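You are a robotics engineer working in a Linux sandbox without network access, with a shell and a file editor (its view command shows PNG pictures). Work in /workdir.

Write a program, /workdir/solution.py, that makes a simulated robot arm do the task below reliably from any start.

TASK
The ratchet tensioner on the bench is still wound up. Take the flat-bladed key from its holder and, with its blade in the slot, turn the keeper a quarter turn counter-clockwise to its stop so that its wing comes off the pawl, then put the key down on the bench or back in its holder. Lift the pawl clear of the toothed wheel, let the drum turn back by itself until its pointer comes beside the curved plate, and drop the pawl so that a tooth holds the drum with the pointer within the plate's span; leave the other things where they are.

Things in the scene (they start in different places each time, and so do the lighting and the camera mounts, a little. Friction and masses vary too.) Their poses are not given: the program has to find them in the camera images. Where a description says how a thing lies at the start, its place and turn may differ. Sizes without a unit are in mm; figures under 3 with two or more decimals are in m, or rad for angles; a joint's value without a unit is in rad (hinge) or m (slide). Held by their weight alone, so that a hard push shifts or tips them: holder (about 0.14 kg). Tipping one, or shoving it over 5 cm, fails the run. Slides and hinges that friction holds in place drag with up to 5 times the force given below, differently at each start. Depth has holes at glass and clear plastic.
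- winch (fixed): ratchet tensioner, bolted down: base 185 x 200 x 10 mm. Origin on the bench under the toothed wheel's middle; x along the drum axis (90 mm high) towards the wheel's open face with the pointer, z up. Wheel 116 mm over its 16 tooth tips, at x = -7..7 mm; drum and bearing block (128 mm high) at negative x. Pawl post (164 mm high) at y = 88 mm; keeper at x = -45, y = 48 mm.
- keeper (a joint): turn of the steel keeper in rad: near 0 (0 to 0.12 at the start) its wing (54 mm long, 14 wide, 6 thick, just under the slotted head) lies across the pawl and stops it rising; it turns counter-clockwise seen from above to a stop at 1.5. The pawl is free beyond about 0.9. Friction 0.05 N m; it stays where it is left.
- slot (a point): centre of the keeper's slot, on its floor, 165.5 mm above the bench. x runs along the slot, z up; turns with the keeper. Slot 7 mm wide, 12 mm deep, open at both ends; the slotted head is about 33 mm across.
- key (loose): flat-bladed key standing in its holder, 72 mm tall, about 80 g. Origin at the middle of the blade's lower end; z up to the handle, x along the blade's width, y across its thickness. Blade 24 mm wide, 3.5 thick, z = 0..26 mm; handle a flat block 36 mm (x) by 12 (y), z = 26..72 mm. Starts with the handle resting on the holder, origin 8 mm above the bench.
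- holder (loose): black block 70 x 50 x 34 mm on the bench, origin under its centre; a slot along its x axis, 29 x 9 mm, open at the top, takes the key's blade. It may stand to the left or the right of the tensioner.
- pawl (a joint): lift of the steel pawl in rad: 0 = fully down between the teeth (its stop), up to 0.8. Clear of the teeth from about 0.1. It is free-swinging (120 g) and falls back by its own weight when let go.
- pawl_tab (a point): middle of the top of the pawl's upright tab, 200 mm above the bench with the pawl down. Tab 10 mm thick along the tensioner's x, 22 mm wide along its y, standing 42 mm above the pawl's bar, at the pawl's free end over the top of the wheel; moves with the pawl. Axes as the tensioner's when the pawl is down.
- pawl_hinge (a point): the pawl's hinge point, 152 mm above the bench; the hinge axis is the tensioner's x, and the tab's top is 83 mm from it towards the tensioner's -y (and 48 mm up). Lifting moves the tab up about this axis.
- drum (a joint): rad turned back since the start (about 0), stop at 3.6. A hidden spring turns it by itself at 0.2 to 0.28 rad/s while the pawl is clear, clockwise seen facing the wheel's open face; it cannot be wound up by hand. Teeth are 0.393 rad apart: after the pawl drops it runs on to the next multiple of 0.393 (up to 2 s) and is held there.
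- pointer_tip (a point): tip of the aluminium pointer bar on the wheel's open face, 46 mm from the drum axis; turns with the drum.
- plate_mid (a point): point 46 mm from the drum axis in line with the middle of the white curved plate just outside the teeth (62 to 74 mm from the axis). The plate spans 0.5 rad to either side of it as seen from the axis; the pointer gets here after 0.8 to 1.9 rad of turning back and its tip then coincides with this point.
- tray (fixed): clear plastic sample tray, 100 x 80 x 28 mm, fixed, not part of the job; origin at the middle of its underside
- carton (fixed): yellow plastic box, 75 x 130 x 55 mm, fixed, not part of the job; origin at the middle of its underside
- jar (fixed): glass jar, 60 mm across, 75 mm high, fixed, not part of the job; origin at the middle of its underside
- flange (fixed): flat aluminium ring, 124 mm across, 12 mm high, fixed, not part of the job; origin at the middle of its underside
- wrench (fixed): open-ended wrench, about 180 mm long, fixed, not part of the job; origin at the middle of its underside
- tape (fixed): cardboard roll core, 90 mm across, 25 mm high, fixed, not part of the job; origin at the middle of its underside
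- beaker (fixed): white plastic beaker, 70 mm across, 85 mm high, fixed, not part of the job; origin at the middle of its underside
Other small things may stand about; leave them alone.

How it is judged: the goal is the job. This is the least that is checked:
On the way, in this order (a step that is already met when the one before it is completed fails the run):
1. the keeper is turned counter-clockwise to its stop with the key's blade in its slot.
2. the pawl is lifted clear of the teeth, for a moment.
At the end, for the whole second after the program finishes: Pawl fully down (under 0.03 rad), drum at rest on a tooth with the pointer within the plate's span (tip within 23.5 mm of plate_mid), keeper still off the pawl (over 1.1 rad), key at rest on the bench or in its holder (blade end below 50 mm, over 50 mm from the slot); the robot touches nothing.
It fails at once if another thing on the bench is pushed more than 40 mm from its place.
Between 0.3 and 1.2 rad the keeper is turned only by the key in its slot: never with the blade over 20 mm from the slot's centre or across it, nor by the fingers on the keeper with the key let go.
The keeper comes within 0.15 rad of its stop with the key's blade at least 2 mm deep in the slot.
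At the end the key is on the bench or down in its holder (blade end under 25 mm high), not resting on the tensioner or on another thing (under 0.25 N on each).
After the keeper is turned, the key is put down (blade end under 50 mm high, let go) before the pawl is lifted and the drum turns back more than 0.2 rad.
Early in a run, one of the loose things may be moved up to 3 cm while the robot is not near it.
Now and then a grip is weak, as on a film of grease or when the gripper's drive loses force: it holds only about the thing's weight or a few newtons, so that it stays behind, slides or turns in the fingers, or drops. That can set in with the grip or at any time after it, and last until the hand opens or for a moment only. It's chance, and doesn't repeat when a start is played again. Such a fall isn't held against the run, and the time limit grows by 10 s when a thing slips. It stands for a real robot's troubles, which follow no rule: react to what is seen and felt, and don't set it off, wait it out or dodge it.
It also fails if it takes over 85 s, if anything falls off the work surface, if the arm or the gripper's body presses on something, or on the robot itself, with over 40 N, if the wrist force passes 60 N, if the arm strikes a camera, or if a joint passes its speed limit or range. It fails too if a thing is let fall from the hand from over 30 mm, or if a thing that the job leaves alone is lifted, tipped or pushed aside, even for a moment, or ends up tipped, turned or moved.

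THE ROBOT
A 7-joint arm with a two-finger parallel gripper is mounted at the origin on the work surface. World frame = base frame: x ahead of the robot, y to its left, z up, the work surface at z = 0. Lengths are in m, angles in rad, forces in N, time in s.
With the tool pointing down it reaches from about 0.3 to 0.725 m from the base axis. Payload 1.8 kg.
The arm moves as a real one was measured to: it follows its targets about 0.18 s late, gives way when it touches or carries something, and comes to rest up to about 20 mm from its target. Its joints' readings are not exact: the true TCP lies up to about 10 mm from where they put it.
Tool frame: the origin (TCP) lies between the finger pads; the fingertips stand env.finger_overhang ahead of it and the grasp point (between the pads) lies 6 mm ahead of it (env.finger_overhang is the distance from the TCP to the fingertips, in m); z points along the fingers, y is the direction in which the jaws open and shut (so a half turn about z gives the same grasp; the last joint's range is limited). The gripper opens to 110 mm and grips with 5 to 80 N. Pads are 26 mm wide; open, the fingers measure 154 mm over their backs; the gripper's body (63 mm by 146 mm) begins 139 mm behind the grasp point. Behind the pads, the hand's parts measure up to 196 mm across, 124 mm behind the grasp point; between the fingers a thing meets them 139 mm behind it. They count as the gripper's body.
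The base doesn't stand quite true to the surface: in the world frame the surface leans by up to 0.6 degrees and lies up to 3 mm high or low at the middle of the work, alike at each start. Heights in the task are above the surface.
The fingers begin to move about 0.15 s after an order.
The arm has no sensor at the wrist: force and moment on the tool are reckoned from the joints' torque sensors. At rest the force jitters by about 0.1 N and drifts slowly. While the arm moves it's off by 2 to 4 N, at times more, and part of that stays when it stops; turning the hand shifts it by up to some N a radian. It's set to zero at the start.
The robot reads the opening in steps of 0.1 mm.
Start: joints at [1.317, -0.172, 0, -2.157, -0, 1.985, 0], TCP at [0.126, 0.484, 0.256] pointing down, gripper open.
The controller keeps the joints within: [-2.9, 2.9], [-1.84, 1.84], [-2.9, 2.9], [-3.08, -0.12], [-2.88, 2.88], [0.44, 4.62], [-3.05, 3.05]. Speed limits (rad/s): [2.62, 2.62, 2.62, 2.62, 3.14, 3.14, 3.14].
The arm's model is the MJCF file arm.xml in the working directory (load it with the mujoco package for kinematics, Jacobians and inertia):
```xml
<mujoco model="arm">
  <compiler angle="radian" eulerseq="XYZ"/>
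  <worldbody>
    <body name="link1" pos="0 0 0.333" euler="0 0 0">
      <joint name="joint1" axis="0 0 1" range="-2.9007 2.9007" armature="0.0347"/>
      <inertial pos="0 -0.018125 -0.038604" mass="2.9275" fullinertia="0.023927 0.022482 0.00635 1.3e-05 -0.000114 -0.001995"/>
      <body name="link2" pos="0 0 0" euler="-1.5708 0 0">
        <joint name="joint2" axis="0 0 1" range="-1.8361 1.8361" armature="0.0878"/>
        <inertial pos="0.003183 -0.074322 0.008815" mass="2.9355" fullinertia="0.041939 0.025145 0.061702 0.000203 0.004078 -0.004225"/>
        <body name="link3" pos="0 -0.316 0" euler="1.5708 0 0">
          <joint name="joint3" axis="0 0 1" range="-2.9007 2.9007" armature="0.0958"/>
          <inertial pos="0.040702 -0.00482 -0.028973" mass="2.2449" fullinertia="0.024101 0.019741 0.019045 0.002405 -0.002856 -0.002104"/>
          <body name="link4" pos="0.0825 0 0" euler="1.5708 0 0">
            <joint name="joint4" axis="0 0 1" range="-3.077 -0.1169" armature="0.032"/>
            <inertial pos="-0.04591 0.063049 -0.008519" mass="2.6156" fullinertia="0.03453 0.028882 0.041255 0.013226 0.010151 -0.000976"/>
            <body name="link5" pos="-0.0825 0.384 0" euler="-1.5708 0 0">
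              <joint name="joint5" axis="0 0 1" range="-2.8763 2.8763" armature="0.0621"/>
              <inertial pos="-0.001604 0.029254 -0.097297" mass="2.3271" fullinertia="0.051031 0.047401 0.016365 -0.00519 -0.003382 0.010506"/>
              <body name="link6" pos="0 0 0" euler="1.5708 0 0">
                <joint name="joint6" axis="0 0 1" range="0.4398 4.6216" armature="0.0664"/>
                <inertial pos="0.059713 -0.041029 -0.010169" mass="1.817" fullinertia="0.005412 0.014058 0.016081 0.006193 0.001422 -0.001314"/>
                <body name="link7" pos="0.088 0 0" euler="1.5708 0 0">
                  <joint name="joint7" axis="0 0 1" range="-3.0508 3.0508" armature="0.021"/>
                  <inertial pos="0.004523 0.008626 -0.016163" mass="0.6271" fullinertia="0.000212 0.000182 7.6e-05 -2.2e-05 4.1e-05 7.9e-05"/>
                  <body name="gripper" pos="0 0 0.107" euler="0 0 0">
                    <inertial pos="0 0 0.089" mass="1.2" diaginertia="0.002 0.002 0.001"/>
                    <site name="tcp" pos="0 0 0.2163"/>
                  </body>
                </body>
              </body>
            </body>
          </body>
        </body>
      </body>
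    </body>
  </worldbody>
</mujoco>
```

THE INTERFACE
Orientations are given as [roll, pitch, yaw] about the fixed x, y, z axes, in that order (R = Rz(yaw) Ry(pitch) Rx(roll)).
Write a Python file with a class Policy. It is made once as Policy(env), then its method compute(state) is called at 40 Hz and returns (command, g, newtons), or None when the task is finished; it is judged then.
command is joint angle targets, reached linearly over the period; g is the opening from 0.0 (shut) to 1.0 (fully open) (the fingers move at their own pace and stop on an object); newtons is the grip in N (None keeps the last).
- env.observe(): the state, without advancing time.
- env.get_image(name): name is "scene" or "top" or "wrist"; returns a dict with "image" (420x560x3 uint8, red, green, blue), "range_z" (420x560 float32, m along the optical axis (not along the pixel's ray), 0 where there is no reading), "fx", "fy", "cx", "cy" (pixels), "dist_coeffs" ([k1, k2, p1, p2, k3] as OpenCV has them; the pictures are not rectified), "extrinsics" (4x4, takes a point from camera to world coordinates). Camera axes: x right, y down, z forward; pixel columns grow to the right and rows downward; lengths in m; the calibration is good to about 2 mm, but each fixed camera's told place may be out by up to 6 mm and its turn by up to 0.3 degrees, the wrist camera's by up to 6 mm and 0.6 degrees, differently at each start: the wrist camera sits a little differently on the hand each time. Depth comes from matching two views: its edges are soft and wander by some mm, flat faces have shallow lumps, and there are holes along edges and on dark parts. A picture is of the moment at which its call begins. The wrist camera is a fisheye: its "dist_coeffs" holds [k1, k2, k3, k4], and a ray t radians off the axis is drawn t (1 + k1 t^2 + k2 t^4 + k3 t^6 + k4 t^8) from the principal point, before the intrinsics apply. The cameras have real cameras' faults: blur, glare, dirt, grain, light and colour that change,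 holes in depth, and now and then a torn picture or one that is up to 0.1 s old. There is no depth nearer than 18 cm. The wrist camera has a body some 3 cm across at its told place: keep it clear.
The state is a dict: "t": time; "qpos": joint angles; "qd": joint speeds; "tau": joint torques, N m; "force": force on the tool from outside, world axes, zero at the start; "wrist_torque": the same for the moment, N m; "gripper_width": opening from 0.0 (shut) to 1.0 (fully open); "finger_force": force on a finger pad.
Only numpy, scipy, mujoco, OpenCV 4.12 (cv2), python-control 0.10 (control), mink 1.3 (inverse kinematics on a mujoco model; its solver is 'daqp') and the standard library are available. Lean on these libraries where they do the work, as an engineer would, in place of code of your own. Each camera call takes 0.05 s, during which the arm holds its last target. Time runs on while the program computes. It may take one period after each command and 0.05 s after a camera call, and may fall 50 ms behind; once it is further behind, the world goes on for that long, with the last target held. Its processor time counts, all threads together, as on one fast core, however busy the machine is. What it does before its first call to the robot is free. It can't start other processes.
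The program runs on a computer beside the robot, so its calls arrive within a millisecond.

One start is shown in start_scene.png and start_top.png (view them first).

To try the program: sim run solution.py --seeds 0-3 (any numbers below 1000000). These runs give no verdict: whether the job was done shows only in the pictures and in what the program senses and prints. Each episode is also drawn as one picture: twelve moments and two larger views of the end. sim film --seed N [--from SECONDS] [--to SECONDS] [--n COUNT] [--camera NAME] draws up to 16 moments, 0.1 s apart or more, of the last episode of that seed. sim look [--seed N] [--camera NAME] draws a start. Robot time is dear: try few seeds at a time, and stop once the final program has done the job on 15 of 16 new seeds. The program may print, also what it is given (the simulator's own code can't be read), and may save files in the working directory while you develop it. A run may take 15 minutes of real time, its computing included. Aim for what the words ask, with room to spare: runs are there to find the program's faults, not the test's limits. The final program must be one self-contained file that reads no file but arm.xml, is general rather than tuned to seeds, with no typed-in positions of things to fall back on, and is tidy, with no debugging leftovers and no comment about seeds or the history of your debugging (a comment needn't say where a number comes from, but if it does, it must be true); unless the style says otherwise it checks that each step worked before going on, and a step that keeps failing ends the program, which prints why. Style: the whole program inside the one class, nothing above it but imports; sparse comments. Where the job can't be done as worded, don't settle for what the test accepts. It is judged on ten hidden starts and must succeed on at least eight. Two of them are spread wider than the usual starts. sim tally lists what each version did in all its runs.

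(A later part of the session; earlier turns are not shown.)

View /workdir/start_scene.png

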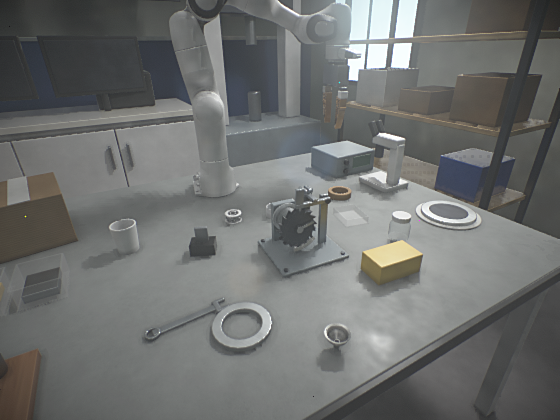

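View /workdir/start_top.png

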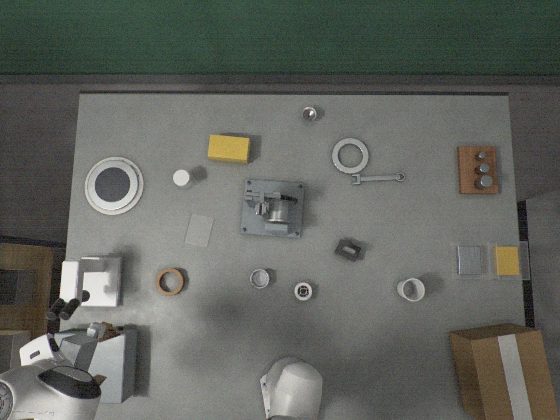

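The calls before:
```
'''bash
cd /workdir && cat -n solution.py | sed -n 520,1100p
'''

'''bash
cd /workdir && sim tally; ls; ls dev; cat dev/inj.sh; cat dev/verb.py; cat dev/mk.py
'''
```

```text
   520	        return self.frame((0, 0, height)) @ T
   521	
   522	    def winch_frames(self, winch, keeper, pawl):
   523	        return {'base': winch, 'bench': winch, 'keeper': winch @ self.frame(turn=(0, 0, keeper), about=self.SLOT),
   524	                'pawl': winch @ self.frame(turn=(-pawl, 0, 0), about=self.HINGE)}
   525	
   526	    def frames(self):
   527	        return self.winch_frames(self.winch, self.keeper, self.pawl) | {'holder': self.holder}
   528	
   529	    def slot(self):
   530	        return self.winch @ self.frame(self.SLOT, (0, 0, self.keeper))
   531	
   532	    def wrist_twist(self, T):
   533	        return self.wrap(self.heading(T) - np.arctan2(T[1, 3], T[0, 3]))
   534	
   535	    def facing(self, T):
   536	        """T or its half turn about z, whichever the wrist reaches more easily."""
   537	        def effort(option):
   538	            return abs(self.coordinates(option @ self.DOWN)[5] - self.ref[5]) + 10 * (abs(self.wrist_twist(option)) > 2.7)
   539	        return min((T, T @ self.HALF_TURN), key=effort)
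   540	
   541	    def coordinates(self, T):
   542	        """Position, tilt from pointing down (about x and y), and yaw within the last joint's range."""
   543	        tilt = Rotation.align_vectors(-T[:3, 2], [0, 0, 1])[0].as_rotvec()
   544	        yaw, bearing = self.heading(self.frame(turn=-tilt) @ T), np.arctan2(T[1, 3], T[0, 3])
   545	        return np.r_[T[:3, 3], tilt[:2], bearing + self.wrap(yaw - bearing)]
   546	
   547	    def pose(self, ref):
   548	        return self.frame(ref[:3], (ref[3], ref[4], 0)) @ self.frame(turn=(0, 0, ref[5])) @ self.DOWN
   549	
   550	    def goal(self):
   551	        return self.pose(self.ref)
   552	
   553	    def tcp(self, q=None):
   554	        self.data.qpos[:] = self.state['qpos'] if q is None else q
   555	        mujoco.mj_kinematics(self.model, self.data)
   556	        T = np.eye(4)
   557	        T[:3, :3], T[:3, 3] = self.data.site_xmat[0].reshape(3, 3), self.data.site_xpos[0]
   558	        return T
   559	
   560	    # ---- motion
   561	
   562	    def solve(self, T, q):
   563	        self.ik.update(q)
   564	        self.tool_task.set_target(mink.SE3.from_matrix(T))
   565	        for _ in range(2):
   566	            step = mink.solve_ik(self.ik, [self.tool_task, self.elbow_task], 1.0, 'daqp', 1e-4, limits=self.limits)
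   567	            self.ik.integrate_inplace(step, 1.0)
   568	        return self.ik.q
   569	
   570	    def reachable(self, T):
   571	        q = self.q_ref
   572	        for ref in np.linspace(self.ref, self.coordinates(T), 25):
   573	            q = self.solve(self.pose(ref), q)
   574	        return np.abs(self.tcp(q) - T).max() < 0.002 and -2.85 < q[3] < -0.7 and q[5] > 1.0 and abs(q[6]) < 2.9
   575	
   576	    def within_reach(self, T):
   577	        """T, moved towards or away from the base as far as the elbow needs."""
   578	        wrist = T[:3, 3] - 0.323 * T[:3, 2] - [0, 0, 0.333]
   579	        radius = np.hypot(*wrist[:2])
   580	        allowed = np.clip(radius, 0.3, 0.088 + np.sqrt(0.67 ** 2 - wrist[2] ** 2))
   581	        return self.frame((*(wrist[:2] * (allowed / radius - 1)), 0)) @ T
   582	
   583	    def anchor(self):
   584	        """Make the place where the arm is its reference."""
   585	        self.q_ref = self.due = np.array(self.state['qpos'])
   586	        self.past = deque([self.q_ref] * 4, maxlen=4)
   587	        self.ref = self.coordinates(self.tcp())
   588	
   589	    def aim(self, ref):
   590	        self.ref = ref
   591	        step = self.solve(self.goal(), self.q_ref) - self.q_ref
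   592	        self.q_ref = self.q_ref + step / max(np.abs(step).max() / (2.0 * self.DT), 1)
   593	
   594	    def servo(self):
   595	        """Joint targets that make the arm follow the reference in spite of its damping and friction."""
   596	        self.past.append(self.q_ref)
   597	        q = self.past
   598	        accel = (q[3] - 2 * q[2] + q[1]) / self.DT ** 2
   599	        speed = (q[3] - q[2]) / self.DT + accel * self.DT / 2
   600	        self.due = self.due + self.FOLLOW * ((q[0] + q[1]) / 2 - self.due)
   601	        error = self.due - self.state['qpos']
   602	        speed_error = (q[1] - self.due) / 0.045 - self.state['qd']
   603	        self.data.qpos[:] = self.q_ref
   604	        mujoco.mj_forward(self.model, self.data)
   605	        J, inertial = np.zeros((6, 7)), np.zeros(7)
   606	        mujoco.mj_jacBody(self.model, self.data, J[:3], J[3:], self.model.body('gripper').id)
   607	        mujoco.mj_mulM(self.model, self.data, inertial, accel.clip(-10, 10))
   608	        K, D = self.JOINT_K + J.T @ self.FLANGE_K @ J, self.JOINT_D + J.T @ self.FLANGE_D @ J
   609	        urge = 0.12 * speed
   610	        if not self.soft:
   611	            self.bias = np.clip(self.bias + 2.5 * self.DT * np.diag(K) * np.clip(error, -0.005, 0.005),
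   612	                                -3 * self.FRICTION, 3 * self.FRICTION)
   613	            urge = urge + error
   614	        torque = (D @ (speed + 0.8 * speed_error) + 0.9 * inertial + self.FRICTION * np.tanh(urge / 0.001)
   615	                  + self.LOAD * J[2] + self.bias)
   616	        target = self.q_ref + np.clip(error, -0.05, 0.05) + np.linalg.solve(K, torque)
   617	        return np.clip(target, *(self.model.jnt_range + [0.02, -0.02]).T)
   618	
   619	    def lag(self):
   620	        """How far the tool is behind the place where it is due now."""
   621	        due, now = self.tcp(self.due + self.FOLLOW * ((self.past[1] + self.past[2]) / 2 - self.due)), self.tcp()
   622	        return np.r_[due[:3, 3] - now[:3, 3], cv2.Rodrigues(due[:3, :3] @ now[:3, :3].T)[0].ravel()]
   623	
   624	    def jammed(self, newtons=12):
   625	        rest = np.array(self.state['force'])
   626	        return lambda: np.linalg.norm(self.state['force'] - rest) > newtons
   627	
   628	    def wait(self, seconds):
   629	        for _ in range(round(seconds / self.DT)):
   630	            yield
   631	
   632	    def settle(self):
   633	        yield from self.wait(0.2)
   634	        for _ in range(32):
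   635	            if np.linalg.norm(self.lag()[:3]) < 0.0006 and np.abs(self.state['qd']).max() < 0.008:
   636	                return
   637	            yield
   638	
   639	    def follow(self, refs, stop):
   640	        """Run through references; tells whether stop() cut that short."""
   641	        for ref in refs:
   642	            if stop is not None and stop():
   643	                self.anchor()
   644	                return True
   645	            self.aim(ref)
   646	            yield
   647	        for _ in range(40):
   648	            if np.abs(self.tcp(self.q_ref) - self.goal()).max() < 0.001:
   649	                break
   650	            self.aim(self.ref)
   651	            yield
   652	        return False
   653	
   654	    def move(self, *poses, speed=0.33, spin=2.0, stop=None):
   655	        """Minimum-jerk legs through the poses, each begun as the last one ends."""
   656	        ease = lambda u: u ** 3 * (10 - 15 * u + 6 * u ** 2)
   657	        knots = np.array([self.ref] + [self.coordinates(T) for T in poses])
   658	        legs, spans, path = np.diff(knots, axis=0), [], [self.q_ref]
   659	        for knot, leg in zip(knots, legs):
   660	            path = path[-1:]
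   661	            for share in ease(np.linspace(0.1, 1, 10)):
   662	                path.append(self.solve(self.pose(knot + share * leg), path[-1]))
   663	            length, turn = np.linalg.norm(leg[:3]), np.abs(path[-1] - path[0]).max()
   664	            for_joints = 10 * np.abs(np.diff(path, axis=0) / self.JOINT_SPEED).max()
   665	            spans.append(max(length / speed, 2.6 * length ** 0.5, abs(leg[5]) / spin, turn ** 0.5, for_joints, 0.2))
   666	        spans = np.array(spans)
   667	        begins = np.r_[0, np.cumsum(spans[:-1] - 0.35 * np.minimum(spans[:-1], spans[1:]))]
   668	        times = np.arange(0, begins[-1] + spans[-1], self.DT) + self.DT
   669	        return (yield from self.follow(self.ref + ease(np.clip((times[:, None] - begins) / spans, 0, 1)) @ legs, stop))
   670	
   671	    def creep(self, T, seconds, stop):
   672	        """Steady motion towards T; tells whether stop() cut it short."""
   673	        share = np.clip(np.arange(-0.25, seconds + 0.35, self.DT) / seconds, 0, 1)
   674	        share = ndimage.uniform_filter1d(share, 11, mode='nearest')[4:]
   675	        return (yield from self.follow(self.ref + np.outer(share, self.coordinates(T) - self.ref), stop))
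   676	
   677	    def travel(self, T):
   678	        """Go to T, by way of the cruising height unless it is close by."""
   679	        here, route = self.goal(), []
   680	        if np.hypot(*(T - here)[:2, 3]) > 0.05 or np.abs(self.coordinates(T) - self.ref)[3:].max() > 0.3:
   681	            for end in (here, T):
   682	                route.append(self.within_reach(self.raised(end, max(self.CRUISE - end[2, 3], 0))))
   683	        yield from self.move(*route, T)
   684	        yield from self.settle()
   685	
   686	    def approach(self, T):
   687	        """Bring the open fingers down around something."""
   688	        yield from self.move(T, speed=0.06, stop=self.jammed(9))
   689	        if np.linalg.norm((self.goal() - T)[:3, 3]) > 0.004:
   690	            yield from self.move(self.goal() @ self.frame((0, 0, -0.05)), speed=0.1)
   691	            raise self.Mishap('the fingers met something on the way down')
   692	        yield from self.settle()
   693	
   694	    # ---- the gripper
   695	
   696	    def width(self):
   697	        return self.state['gripper_width'] * self.STROKE
   698	
   699	    def empty(self):
   700	        return self.width() < 0.004
   701	
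   702	    def weak(self):
   703	        return self.state['finger_force'] < 0.6 * self.newtons
   704	
   705	    def grip(self, newtons):
   706	        """Close the fingers, a second time if they feel weak; tells whether they hold firmly."""
   707	        self.soft = True
   708	        for _ in range(2):
   709	            self.opening, self.newtons = 0.0, newtons
   710	            widths = deque(maxlen=7)
   711	            yield from self.wait(0.25)
   712	            for _ in range(60):
   713	                widths.append(self.width())
   714	                if len(widths) == widths.maxlen and np.ptp(widths) < 0.0003:
   715	                    break
   716	                yield
   717	            if self.empty() or not self.weak():
   718	                break
   719	            self.say('the grip feels weak')
   720	            yield from self.release(self.width() + 0.016, 0.1)
   721	        self.soft = False
   722	        return not self.empty() and not self.weak()
   723	
   724	    def release(self, opening, seconds):
   725	        for self.opening in np.linspace(self.width(), opening, round(seconds / self.DT) + 1)[1:]:
   726	            yield
   727	        for _ in range(40):
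   728	            if self.width() > opening - 0.003:
   729	                return
   730	            yield
   731	
   732	    # ---- cameras
   733	
   734	    def shoot(self, name, count):
   735	        pics = [self.env.get_image(name) for _ in range(count)]
   736	        pic = pics[-1]
   737	        K = np.array([[pic['fx'], 0, pic['cx']], [0, pic['fy'], pic['cy']], [0, 0, 1]])
   738	        lens = np.asarray(pic['dist_coeffs'], float)
   739	        if name not in self.rays:
   740	            v, u = np.indices(pic['range_z'].shape, dtype=float)
   741	            undistort = cv2.fisheye.undistortPoints if name == 'wrist' else cv2.undistortPoints
   742	            xy = undistort(np.dstack([u, v]).reshape(-1, 1, 2), K, lens).reshape(*u.shape, 2)
   743	            self.rays[name] = np.dstack([xy, np.ones_like(u)]).astype(np.float32)
   744	        ranges = np.array([p['range_z'] for p in pics])
   745	        hits = (ranges > 0).sum(0)
   746	        depth = np.where(2 * hits >= count, ranges.sum(0) / np.maximum(hits, 1), np.nan).astype(np.float32)
   747	        pose = pic['extrinsics'] @ self.mount if name == 'wrist' else pic['extrinsics']
   748	        return SimpleNamespace(name=name, K=K, lens=lens, pose=pose, depth=depth,
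   749	                               image=np.mean([p['image'] for p in pics], 0, dtype=np.float32),
   750	                               smooth=np.abs(cv2.Laplacian(depth, -1)) < 0.03 * depth,
   751	                               cloud=self.apply(pose.astype(np.float32), self.rays[name] * depth[..., None]))
   752	
   753	    def project(self, view, points):
   754	        local = self.apply(np.linalg.inv(view.pose), points).reshape(-1, 1, 3)
   755	        draw = cv2.fisheye.projectPoints if view.name == 'wrist' else cv2.projectPoints
   756	        return draw(local, np.zeros(3), np.zeros(3), view.K, view.lens)[0].reshape(*points.shape[:-1], 2)
   757	
   758	    @staticmethod
   759	    def sample(image, uv):
   760	        flat = uv.astype(np.float32).reshape(len(uv), -1, 2)
   761	        return cv2.remap(image, flat, None, cv2.INTER_LINEAR).reshape(uv.shape[:-1] + image.shape[2:])
   762	
   763	    @staticmethod
   764	    def warmth(image):
   765	        return np.log((image[..., 0] + 8) / (image[..., 2] + 8))
   766	
   767	    def calibrate_wrist(self):
   768	        """Find how the wrist camera sits on the hand from the outline of the open fingers."""
   769	        view, hand = self.shoot('wrist', 3), self.tcp()
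   770	        gap, tip = self.width() / 2, self.tip
   771	        lines = []
   772	        for side in (-1, 1):
   773	            for a, b, pieces in (((-0.013, gap, tip - 0.003), (-0.013, gap, tip - 0.077), 7),
   774	                                 ((-0.011, gap, tip), (0.011, gap, tip), 3),
   775	                                 ((0.013, gap + 0.003, tip - 0.005), (0.013, gap + 0.0215, tip - 0.05), 4)):
   776	                knots = np.linspace(a, b, pieces + 1) * [1, side, 1]
   777	                lines.extend(zip(knots, knots[1:]))
   778	        lines = np.array(lines)
   779	        ends = self.project(view, self.apply(hand, lines))
   780	        along = ends[:, 1] - ends[:, 0]
   781	        inward = along[:, ::-1] * [1, -1] / np.linalg.norm(along, axis=1, keepdims=True)
   782	        core = lines.mean(1) * [0, 1, 1] + [0, 0, -0.005]
   783	        core[:, 1] = np.sign(core[:, 1]) * (gap + 0.003)
   784	        inward *= np.sign(((self.project(view, self.apply(hand, core)) - ends.mean(1)) * inward).sum(1))[:, None]
   785	        shifts = np.array(list(product(np.linspace(-0.009, 0.009, 13), repeat=3)))
   786	        uv = self.project(view, self.apply(hand, lines.mean(1) + shifts[:, None]))
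   787	        warm = cv2.GaussianBlur(self.warmth(view.image), (0, 0), 1)
   788	        contrast = self.sample(warm, uv + 1.5 * inward) - self.sample(warm, uv - 1.5 * inward)
   789	        shift = shifts[np.minimum(contrast, 0.5).sum(1).argmax()]
   790	        place = lambda x: hand @ self.frame(shift + 0.004 * x[:3], 0.003 * x[3:], (0, 0, tip))
< truncated lines 272-361 >
...eliefs.values():
   881	            area = ndimage.maximum_filter(relief > 0.002, 7).astype(np.float32)
   882	            scores.append((2 * slide(height, relief) - slide(height ** 2, area))
   883	                          / (slide(seen, relief ** 2) + 0.1 * (relief ** 2).sum()))
   884	        return np.max(scores, 0).clip(0), np.array(list(reliefs))[np.argmax(scores, 0)]
   885	
   886	    def peaks(self, bench, score, yaw):
   887	        """Frames at the local maxima of a score map, best first."""
   888	        cells = np.argwhere(score == ndimage.maximum_filter(score, 21))
   889	        cells = cells[np.argsort(-score[tuple(cells.T)])[:3]]
   890	        return [bench @ self.frame((*((cell - len(score) // 2) * self.CELL), 0), (0, 0, yaw[tuple(cell)]))
   891	                for cell in cells]
   892	
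   893	    def survey(self):
   894	        """Calibrate the wrist camera, then find the tensioner, its wheel's face and the holder."""
   895	        if not any(self.calibrate_wrist() for _ in range(3)):
   896	            raise self.Failed('the wrist camera does not show the fingers clearly')
   897	        if not any(self.survey_bench() and self.survey_wheel() for _ in range(3)):
   898	            raise self.Failed('the tensioner is not to be seen')
   899	
   900	    def survey_bench(self):
   901	        top = self.shoot('top', 2)
   902	        bench = self.bench(top, np.array([0.5, 0.0]), 0.4)
   903	        height, light = self.chart(top, bench, 0.62, 0.215)
   904	        score, yaw = self.match(height[45:-45, 45:-45], self.winch_reliefs)
   905	        self.winch, found = self.peaks(bench, score, yaw)[0], score.max() > 0.5
   906	        cells = self.cell_points(bench, height)
   907	        radius = np.hypot(cells[..., 0], cells[..., 1])
   908	        dark = cv2.blur(np.nan_to_num(1 - light / np.nanmedian(light)), (11, 11))
   909	        score, yaw = self.match(height, self.holder_reliefs)
   910	        self.holder_guesses = deque(self.peaks(bench, score * np.clip(dark + 0.1, 0, 1) * (abs(radius - 0.52) < 0.25), yaw))
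   911	        self.holder = self.holder_guesses[0]
   912	        on_floor = (cells * [1, 1, 0]).reshape(-1, 3)
   913	        apart = self.distance(self.WINCH + self.HOLDER, self.frames(), on_floor).reshape(height.shape) > 0.025
   914	        others = np.where(apart, ndimage.median_filter(np.nan_to_num(height), 3), 0)
   915	        self.clutter = cells[(others > 0.025) & (radius > 0.2)][::2]
   916	        self.start_map = bench, ndimage.maximum_filter(np.where(others > 0.01, others + 0.007, 0), 7)
   917	        return found
   918	
   919	    def free_spot(self, view):
   920	        """Frame on the bare bench, well away from the tensioner and easily reached."""
   921	        bench = self.bench(view, self.tcp()[:3, 3], 0.35)
   922	        height = self.chart(view, bench, 0.4, 0.215)[0]
   923	        unseen = cv2.blur(np.isnan(height).astype(np.float32), (5, 5)) > 0.7
   924	        taken = unseen | (ndimage.median_filter(np.nan_to_num(height), 3) > 0.003)
   925	        room = ndimage.distance_transform_edt(np.pad(~taken, 1))[1:-1, 1:-1] * self.CELL
   926	        cells = self.cell_points(bench, 0 * height)
   927	        from_winch = np.linalg.norm(cells - self.apply(self.winch, np.array([-0.02, 0.02, 0])), axis=-1)
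   928	        score = (np.minimum(room, 0.085) - np.abs(np.hypot(cells[..., 0], cells[..., 1]) - 0.5).clip(0.08)
   929	                 - 0.5 * (0.22 - from_winch).clip(0) - 0.03 * from_winch)
   930	        best = np.unravel_index(np.where(room > 0.055, score, -np.inf).argmax(), score.shape)
   931	        if room[best] <= 0.055:
   932	            raise self.Mishap('no free place on the bench in view')
   933	        spot = bench.copy()
   934	        spot[:3, 3] = cells[best]
   935	        return spot
   936	
   937	    # ---- fitting shapes to depth
   938	
   939	    def surface(self, view, origin, lo, hi, limit):
   940	        """Depth points in a box about origin, without those smeared across an edge."""
   941	        uv = self.project(view, self.apply(origin, np.array(list(product(*zip(lo, hi))))))
   942	        (u0, v0), (u1, v1) = np.maximum(uv.min(0) - 8, 0).astype(int), np.maximum(uv.max(0) + 8, 1).astype(int)
   943	        P = view.cloud[v0:v1, u0:u1][view.smooth[v0:v1, u0:u1]].astype(float)
   944	        local = self.apply(np.linalg.inv(origin), P)
   945	        P = P[((local > lo) & (local < hi)).all(1)]
   946	        return P[np.linspace(0, len(P) - 1, min(len(P), limit)).astype(int)]
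   947	
   948	    def off_hand(self, points):
   949	        """The points that are on neither the fingers nor the key they hold."""
   950	        hand = self.tcp()
   951	        x, y, z = self.apply(np.linalg.inv(hand), points).T
   952	        points = points[(z > self.tip + 0.008) | (np.abs(x) > 0.025) | (np.abs(y) > 0.11)]
   953	        if self.held is not None:
   954	            points = points[self.distance(self.KEY, {'key': hand @ self.held}, points) > 0.008]
   955	        return points
   956	
   957	    def fit(self, view, points, parts, place, spread, scales):
   958	        """Parameters, each about 0 +- spread, that lay the parts at place(parameters) on the points."""
   959	        back = view.pose[:3, 3] - points
   960	        clear = points + 0.006 * back / np.linalg.norm(back, axis=1, keepdims=True)
   961	        x, spread = np.zeros(len(spread)), np.array(spread)
   962	        for scale in scales:
   963	            thin = 1 if scale == scales[-1] else 3
   964	            both, n = np.r_[points[::thin], clear[::thin]], len(points[::thin])
   965	
   966	            def errors(x):
   967	                d = self.distance(parts, place(x * spread), both) / scale
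   968	                return np.r_[d[:n], np.minimum(d[n:], 0), 0.5 * x]
   969	            loss = 'soft_l1' if scale > 0.005 else 'cauchy'
   970	            x = least_squares(errors, x, loss=loss, max_nfev=7, xtol=1e-2, ftol=1e-3).x
   971	        return x * spread
   972	
   973	    def agreement(self, parts, frames, points, tolerance, least):
   974	        """Share of the points, counted as no fewer than least, that lie on the parts."""
   975	        return (np.abs(self.distance(parts, frames, points)) < tolerance).sum() / max(len(points), least)
   976	
   977	    def fit_winch(self, view, guess, keeper, scales):
   978	        def place(p):
   979	            return self.winch_frames(guess @ self.frame(p[:3], p[3:6], (0, 0, 0.1)), keeper + p[6], p[7])
   980	        upper = self.off_hand(self.surface(view, guess, (-0.12, -0.075, 0.03), (0.035, 0.12, 0.225), 2500))
   981	        points = np.r_[upper, self.surface(view, guess, (-0.135, -0.1, -0.02), (0.1, 0.145, 0.03), 900)]
   982	        p = self.fit(view, points, self.WINCH + self.BENCH, place, [0.01] * 5 + [0.1, 0.1, 0.03], scales)
   983	        return place(p)['base'], keeper + p[6], p[7], self.agreement(self.WINCH, place(p), upper, 2 * scales[-1], 300)
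   984	
   985	    def see_winch(self, view):
   986	        """Update the tensioner's pose and the keeper's and pawl's angles from a wrist view."""
   987	        winch, keeper, pawl, quality = self.fit_winch(view, self.winch, self.keeper, (0.006, 0.002, 0.001))
   988	        wing = self.surface(view, winch, (-0.065, 0.035, 0.162), (0.015, 0.11, 0.169), 1000)
   989	        cover = lambda angle: self.agreement(self.KEEPER, self.winch_frames(winch, angle, 0), wing, 0.002, 1)
   990	        best = max(np.arange(0, 1.55, 0.1), key=cover)
   991	        if cover(best) > cover(keeper) + 0.1:
   992	            winch, keeper, pawl, quality = self.fit_winch(view, winch, best, (0.002, 0.001))
   993	        if quality < 0.6:
   994	            raise self.Mishap('the wrist camera does not show the tensioner clearly')
   995	        self.winch, self.keeper, self.pawl = winch, keeper, pawl
   996	
   997	    def see_holder(self, view, guess):
   998	        """Update the holder's pose from a wrist view; tells whether it was seen."""
   999	        def place(p):
  1000	            return dict.fromkeys(('holder', 'bench'), guess @ self.frame(p[:3], p[3:]))
  1001	        points = self.off_hand(self.surface(view, guess, (-0.052, -0.042, -0.01), (0.052, 0.042, 0.042), 2500))
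  1002	        p = self.fit(view, points, self.HOLDER + self.BENCH, place, [0.005] * 3 + [0.003, 0.003, 0.1], (0.004, 0.001))
  1003	        raised = points[self.height_over(place(p)['holder'], points) > 0.01]
  1004	        seen = self.agreement(self.HOLDER, place(p), raised, 0.002, 100) > 0.7
  1005	        self.holder = place(p)['holder'] if seen else guess
  1006	        return seen
  1007	
  1008	    def see_key_in_holder(self, search=False):
  1009	        for _ in range(2):
  1010	            view, guess = self.shoot('wrist', 2), self.holder
  1011	            if search:
  1012	                bench = self.bench(view, guess[:3, 3], 0.2)
  1013	                guess = self.peaks(bench, *self.match(self.chart(view, bench, 0.1, 0.09)[0], self.holder_reliefs))[0]
  1014	            if not self.see_holder(view, guess):
  1015	                continue
  1016	            points = self.off_hand(self.surface(view, self.holder, (-0.03, -0.02, 0.042), (0.03, 0.02, 0.1), 600))
  1017	            place = lambda p: {'key': self.holder @ self.frame(p[:3] + [0, 0, self.KEY_SEAT], (0, 0, p[3]))}
  1018	            p = self.fit(view, points, self.KEY, place, [0.0005, 0.001, 0.002, 0.02], (0.003, 0.001))
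  1019	            if self.agreement(self.KEY, place(p), points, 0.002, 60) > 0.6:
  1020	                return place(p)['key']
  1021	        return None
  1022	
  1023	    def see_key_in_hand(self, view):
  1024	        """Update the key's pose in the hand if it has slid or turned between the pads."""
  1025	        hand, gap = self.tcp(), self.width() / 2 - 0.001
  1026	        points = self.surface(view, hand, (-0.06, -gap, -0.04), (0.06, gap, self.tip + 0.036), 400)
  1027	        points = points[self.distance(self.KEY, {'key': hand @ self.held}, points) < 0.02]
  1028	        best, least = None, 0.7
  1029	        for slide, pitch in ((0, 0), (0.012, 0), (0.025, 0), (0, 0.4), (0, -0.4), (0.015, 0.4), (0.015, -0.4)):
  1030	            shift = lambda p: self.frame((p[0], 0, slide + p[1]), (0, pitch + p[2], 0), (0, 0, 0.01))
  1031	            place = lambda p: {'key': hand @ shift(p) @ self.held}
  1032	            p = self.fit(view, points, self.KEY, place, [0.003, 0.005, 0.1], (0.003, 0.001))
  1033	            quality = self.agreement(self.KEY, place(p), points, 0.0015, 30)
  1034	            if quality > least:
  1035	                best, least = shift(p) @ self.held, quality + 0.1
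  1036	        if best is not None:
  1037	            middle = np.array([0, 0, 0.055])
  1038	            slid = np.linalg.norm(self.apply(best, middle) - self.apply(self.held, middle))
  1039	            turned = np.arccos(min(best[:3, 2] @ self.held[:3, 2], 1))
  1040	            moved = slid > 0.003 or turned > 0.08
  1041	            if moved:
  1042	                self.say(f'the key moved in the fingers by {slid * 1000:.0f} mm and {turned:.2f} rad')
  1043	            if moved or self.lean() > 0.3:
  1044	                self.held = best
  1045	
  1046	    def loose_points(self, view, bench):
  1047	        """Depth points on anything but the bench, the tensioner, the holder and the hand."""
  1048	        P = view.cloud[view.smooth].astype(float)
  1049	        P = P[(np.hypot(*(P - bench[:3, 3])[:, :2].T) < 0.35) & (np.abs(self.height_over(bench, P) - 0.134) < 0.13)]
  1050	        P = self.off_hand(P)
  1051	        return P[self.distance(self.WINCH + self.HOLDER, self.frames(), P) > 0.004]
  1052	
  1053	    def fit_key(self, view, points, guess):
  1054	        place = lambda p: {'key': guess @ self.frame(p[:3], p[3:], (0, 0, 0.045))}
  1055	        return place(self.fit(view, points, self.KEY, place, [0.006] * 3 + [0.2] * 3, (0.004, 0.001)))['key']
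  1056	
  1057	    def judge_key(self, view, bench, points, key):
  1058	        """How well a key pose explains the points around it without filling space that is empty or taken."""
  1059	        points = points[np.linalg.norm(points - key[:3, 3], axis=1) < 0.09]
  1060	        points = points[self.distance(self.KEY, {'key': key}, points) < 0.012]
  1061	        skin = self.apply(key, self.key_skin)
  1062	        nearest = cv2.erode(np.nan_to_num(view.depth), np.ones((3, 3), np.uint8))
  1063	        seen = self.sample(nearest, self.project(view, skin)[None])[0]
  1064	        in_air = np.mean(seen > self.height_over(view.pose, skin) + 0.005)
  1065	        support = self.distance(self.WINCH + self.BENCH, self.frames() | {'bench': bench}, skin)
  1066	        afloat = np.minimum(support, self.distance(self.HOLDER, self.frames(), skin)).min() > 0.006
  1067	        return (self.agreement(self.KEY, {'key': key}, points, 0.002, 40)
  1068	                - 3 * in_air - 2 * np.mean(support < -0.005) - 0.25 * afloat)
  1069	
  1070	    def refit_key(self, view, key):
  1071	        bench = self.bench(view, key[:3, 3], 0.2)
  1072	        loose = self.loose_points(view, bench)
  1073	        points = loose[self.distance(self.KEY, {'key': key}, loose) < 0.012]
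  1074	        key = self.fit_key(view, points[::len(points) // 800 + 1], key)
  1075	        if self.judge_key(view, bench, loose, key) < 0.5:
  1076	            raise self.Mishap('the key is not where it was seen')
  1077	        return key
  1078	
  1079	    def spot_key(self, view):
  1080	        """The key's pose, wherever and however it lies in a wrist view, or None."""
  1081	        foot = view.pose[:3, 3]
  1082	        if np.hypot(*(foot - self.winch[:3, 3])[:2]) < 0.35:
  1083	            winch, *_, quality = self.fit_winch(view, self.winch, self.keeper, (0.006, 0.002, 0.001))
  1084	            self.winch = winch if quality > 0.6 else self.winch
  1085	            if np.hypot(*(foot - self.slot()[:3, 3])[:2]) < 0.08:
  1086	                self.see_winch(view)
  1087	        if np.hypot(*(foot - self.holder[:3, 3])[:2]) < 0.3:
  1088	            self.see_holder(view, self.holder)
  1089	        bench = self.bench(view, foot, 0.35)
  1090	        loose = self.loose_points(view, bench)
  1091	        start_bench, start_height = self.start_map
  1092	        local = self.apply(np.linalg.inv(start_bench), loose)
  1093	        cells = np.clip(np.round(local[:, :2] / self.CELL).astype(int) + len(start_height) // 2, 0, len(start_height) - 1)
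  1094	        P = loose[self.height_over(bench, loose) > start_height[tuple(cells.T)]]
  1095	        if len(P) == 0:
  1096	            return None
  1097	        voxels = tuple(((P - P.min(0)) / 0.005).astype(int).T)
  1098	        grid = np.zeros(np.max(voxels, axis=1) + 1, bool)
  1099	        grid[voxels] = True
  1100	        labels = ndimage.label(grid, np.ones((3, 3, 3)))[0][voxels]
```

```text
version 1, dev/cap0.py: 1 runs, on seeds 0; peak wrist force 0 N, highest fall 0 mm, largest shift of a thing to be left alone 0 mm
version 2, dev/cap1.py: 1 runs, on seeds 0; peak wrist force 3 N, highest fall 0 mm, largest shift of a thing to be left alone 0 mm
version 3, dev/cap0.py: 12 runs, on seeds 0-11; peak wrist force 0 N, highest fall 0 mm, largest shift of a thing to be left alone 0 mm
version 4, dev/run.py: 1 runs, on seeds 0; peak wrist force 8 N, highest fall 0 mm, largest shift of a thing to be left alone 0 mm
version 5, dev/run.py: 2 runs, on seeds 1-2; peak wrist force 11 N, highest fall 0 mm, largest shift of a thing to be left alone 2 mm
version 6, dev/run.py: 3 runs, on seeds 3-5; peak wrist force 8 N, highest fall 0 mm, largest shift of a thing to be left alone 1 mm
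version 7, dev/run.py: 1 runs, on seeds 7; peak wrist force 5 N, highest fall 187 mm, largest shift of a thing to be left alone 2 mm
version 8, dev/run.py: 1 runs, on seeds 7; peak wrist force 7 N, highest fall 203 mm, largest shift of a thing to be left alone 2 mm
version 9, dev/run.py: 1 runs, on seeds 8; peak wrist force 2 N, highest fall 140 mm, largest shift of a thing to be left alone 0 mm
version 10, dev/run.py: 1 runs, on seeds 9; peak wrist force 6 N, highest fall 170 mm, largest shift of a thing to be left alone 0 mm
version 11, dev/run.py: 1 runs, on seeds 10; peak wrist force 5 N, highest fall 0 mm, largest shift of a thing to be left alone 1 mm
version 12, dev/run.py: 1 runs, on seeds 11; peak wrist force 6 N, highest fall 10 mm, largest shift of a thing to be left alone 0 mm
The program as it stands hasn't run.
arm.xml
dev
pics
solution.py
start_scene.png
start_top.png
armsim.py
c1_1799217312315.pkl
cap0.py
cap1.py
id.py
id2.py
inj.py
inj.sh
lib.py
m.py
mk.py
o.png
o2.png
per.py
pl.py
rec
run.py
s0.pkl
s1.pkl
s10.pkl
s11.pkl
s2.pkl
s3.pkl
s4.pkl
s5.pkl
s6.pkl
s7.pkl
s8.pkl
s9.pkl
sol_v1.py
t1.py
t10.py
t11.py
t12.py
t13.py
t14.py
t15.py
t2.py
t3.py
t4.py
t5.py
t6.py
t7.py
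t8.py
t9.py
tune.py
v.py
verb.py
x.py
inj () 
{ 
    cat dev/verb.py dev/inj.py > dev/x.py;
    echo "TRIG=lambda s: $1" >> dev/x.py;
    python dev/mk.py dev/x.py
}

class Policy(Policy):
    def see_winch(s,v):
        super().see_winch(v); s.say(f'  slot {np.round(s.slot()[:3,3]*1e3,1)} yaw {s.heading(s.winch):.3f} keeper {s.keeper:.3f} pawl {s.pawl:.3f}')
    def see_holder(s,v,g):
        r=super().see_holder(v,g); s.say(f'  holder {np.round(s.holder[:3,3]*1e3,1)} {s.heading(s.holder):.3f} {r}'); return r
    def lower_key(s,a,b):
        r=yield from super().lower_key(a,b); s.say(f'  touch {r if r is None else round(r*1e3,1)}'); return r
    def twist_key(s):
        r=yield from super().twist_key(); s.say(f'  felt {r}'); return r
    def spot_key(s,v):
        r=super().spot_key(v); s.say(f'  key {None if r is None else (np.round(r[:3,3],3),np.round(r[2,:3],2))}'); return r
    def plan_grasp(s,*a):
        r=super().plan_grasp(*a); s.say(f'  grasp {np.round(r[0][:3,2:].T,3).tolist()} {r[1]}'); return r
    def await_drum(s):
        s.say(f'  drum at drop {s.drum:.2f} for {s.drop_angle:.2f}'); yield from super().await_drum()
"""Wrap solution.py with a recorder (and optional fault injection) as dev/run.py."""
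import sys
src=open('/workdir/solution.py').read()
extra=open(sys.argv[1]).read() if len(sys.argv)>1 else ''
open('/workdir/dev/run.py','w').write(src+extra+'''
import pickle, time
Base=Policy
class Rec:
    def __init__(s,env): s.env=env; s.pics=[]; s.finger_overhang=env.finger_overhang
    def observe(s): return s.env.observe()
    def get_image(s,n):
        c=s.env.get_image(n); p=s.p
        s.pics.append(dict(c,name=n,st=p.state,held=p.held,mount=p.mount,winch=getattr(p,'winch',None),holder=getattr(p,'holder',None),keeper=p.keeper)); return c
class Policy(Base):
    def __init__(s,env):
        r=Rec(env); r.p=s; super().__init__(r); s.log=[]
    def compute(s,st):
        s.state=st; lag=s.lag() if s.log else np.zeros(6)
        try: out=super().compute(st)
        except Exception:
            import traceback; print(traceback.format_exc()); out=None
        if out is None or st['t']>84.7:
            n='/workdir/dev/rec/%d'%int(time.time()*10%1e7); pickle.dump(s.log,open(n+'.log','wb')); P=s.env.pics
            for i in range(0,len(P),10): pickle.dump(P[i:i+10],open(n+'_%02d.pkl'%(i//10),'wb'))
            print('rec',n[17:]); return None
        s.log.append(dict(st,cmd=out[0],g=out[1],ref=s.q_ref,lag=lag,soft=s.soft,bias=s.bias,pos=s.tcp()[:3,3]))
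        return out
''')
```

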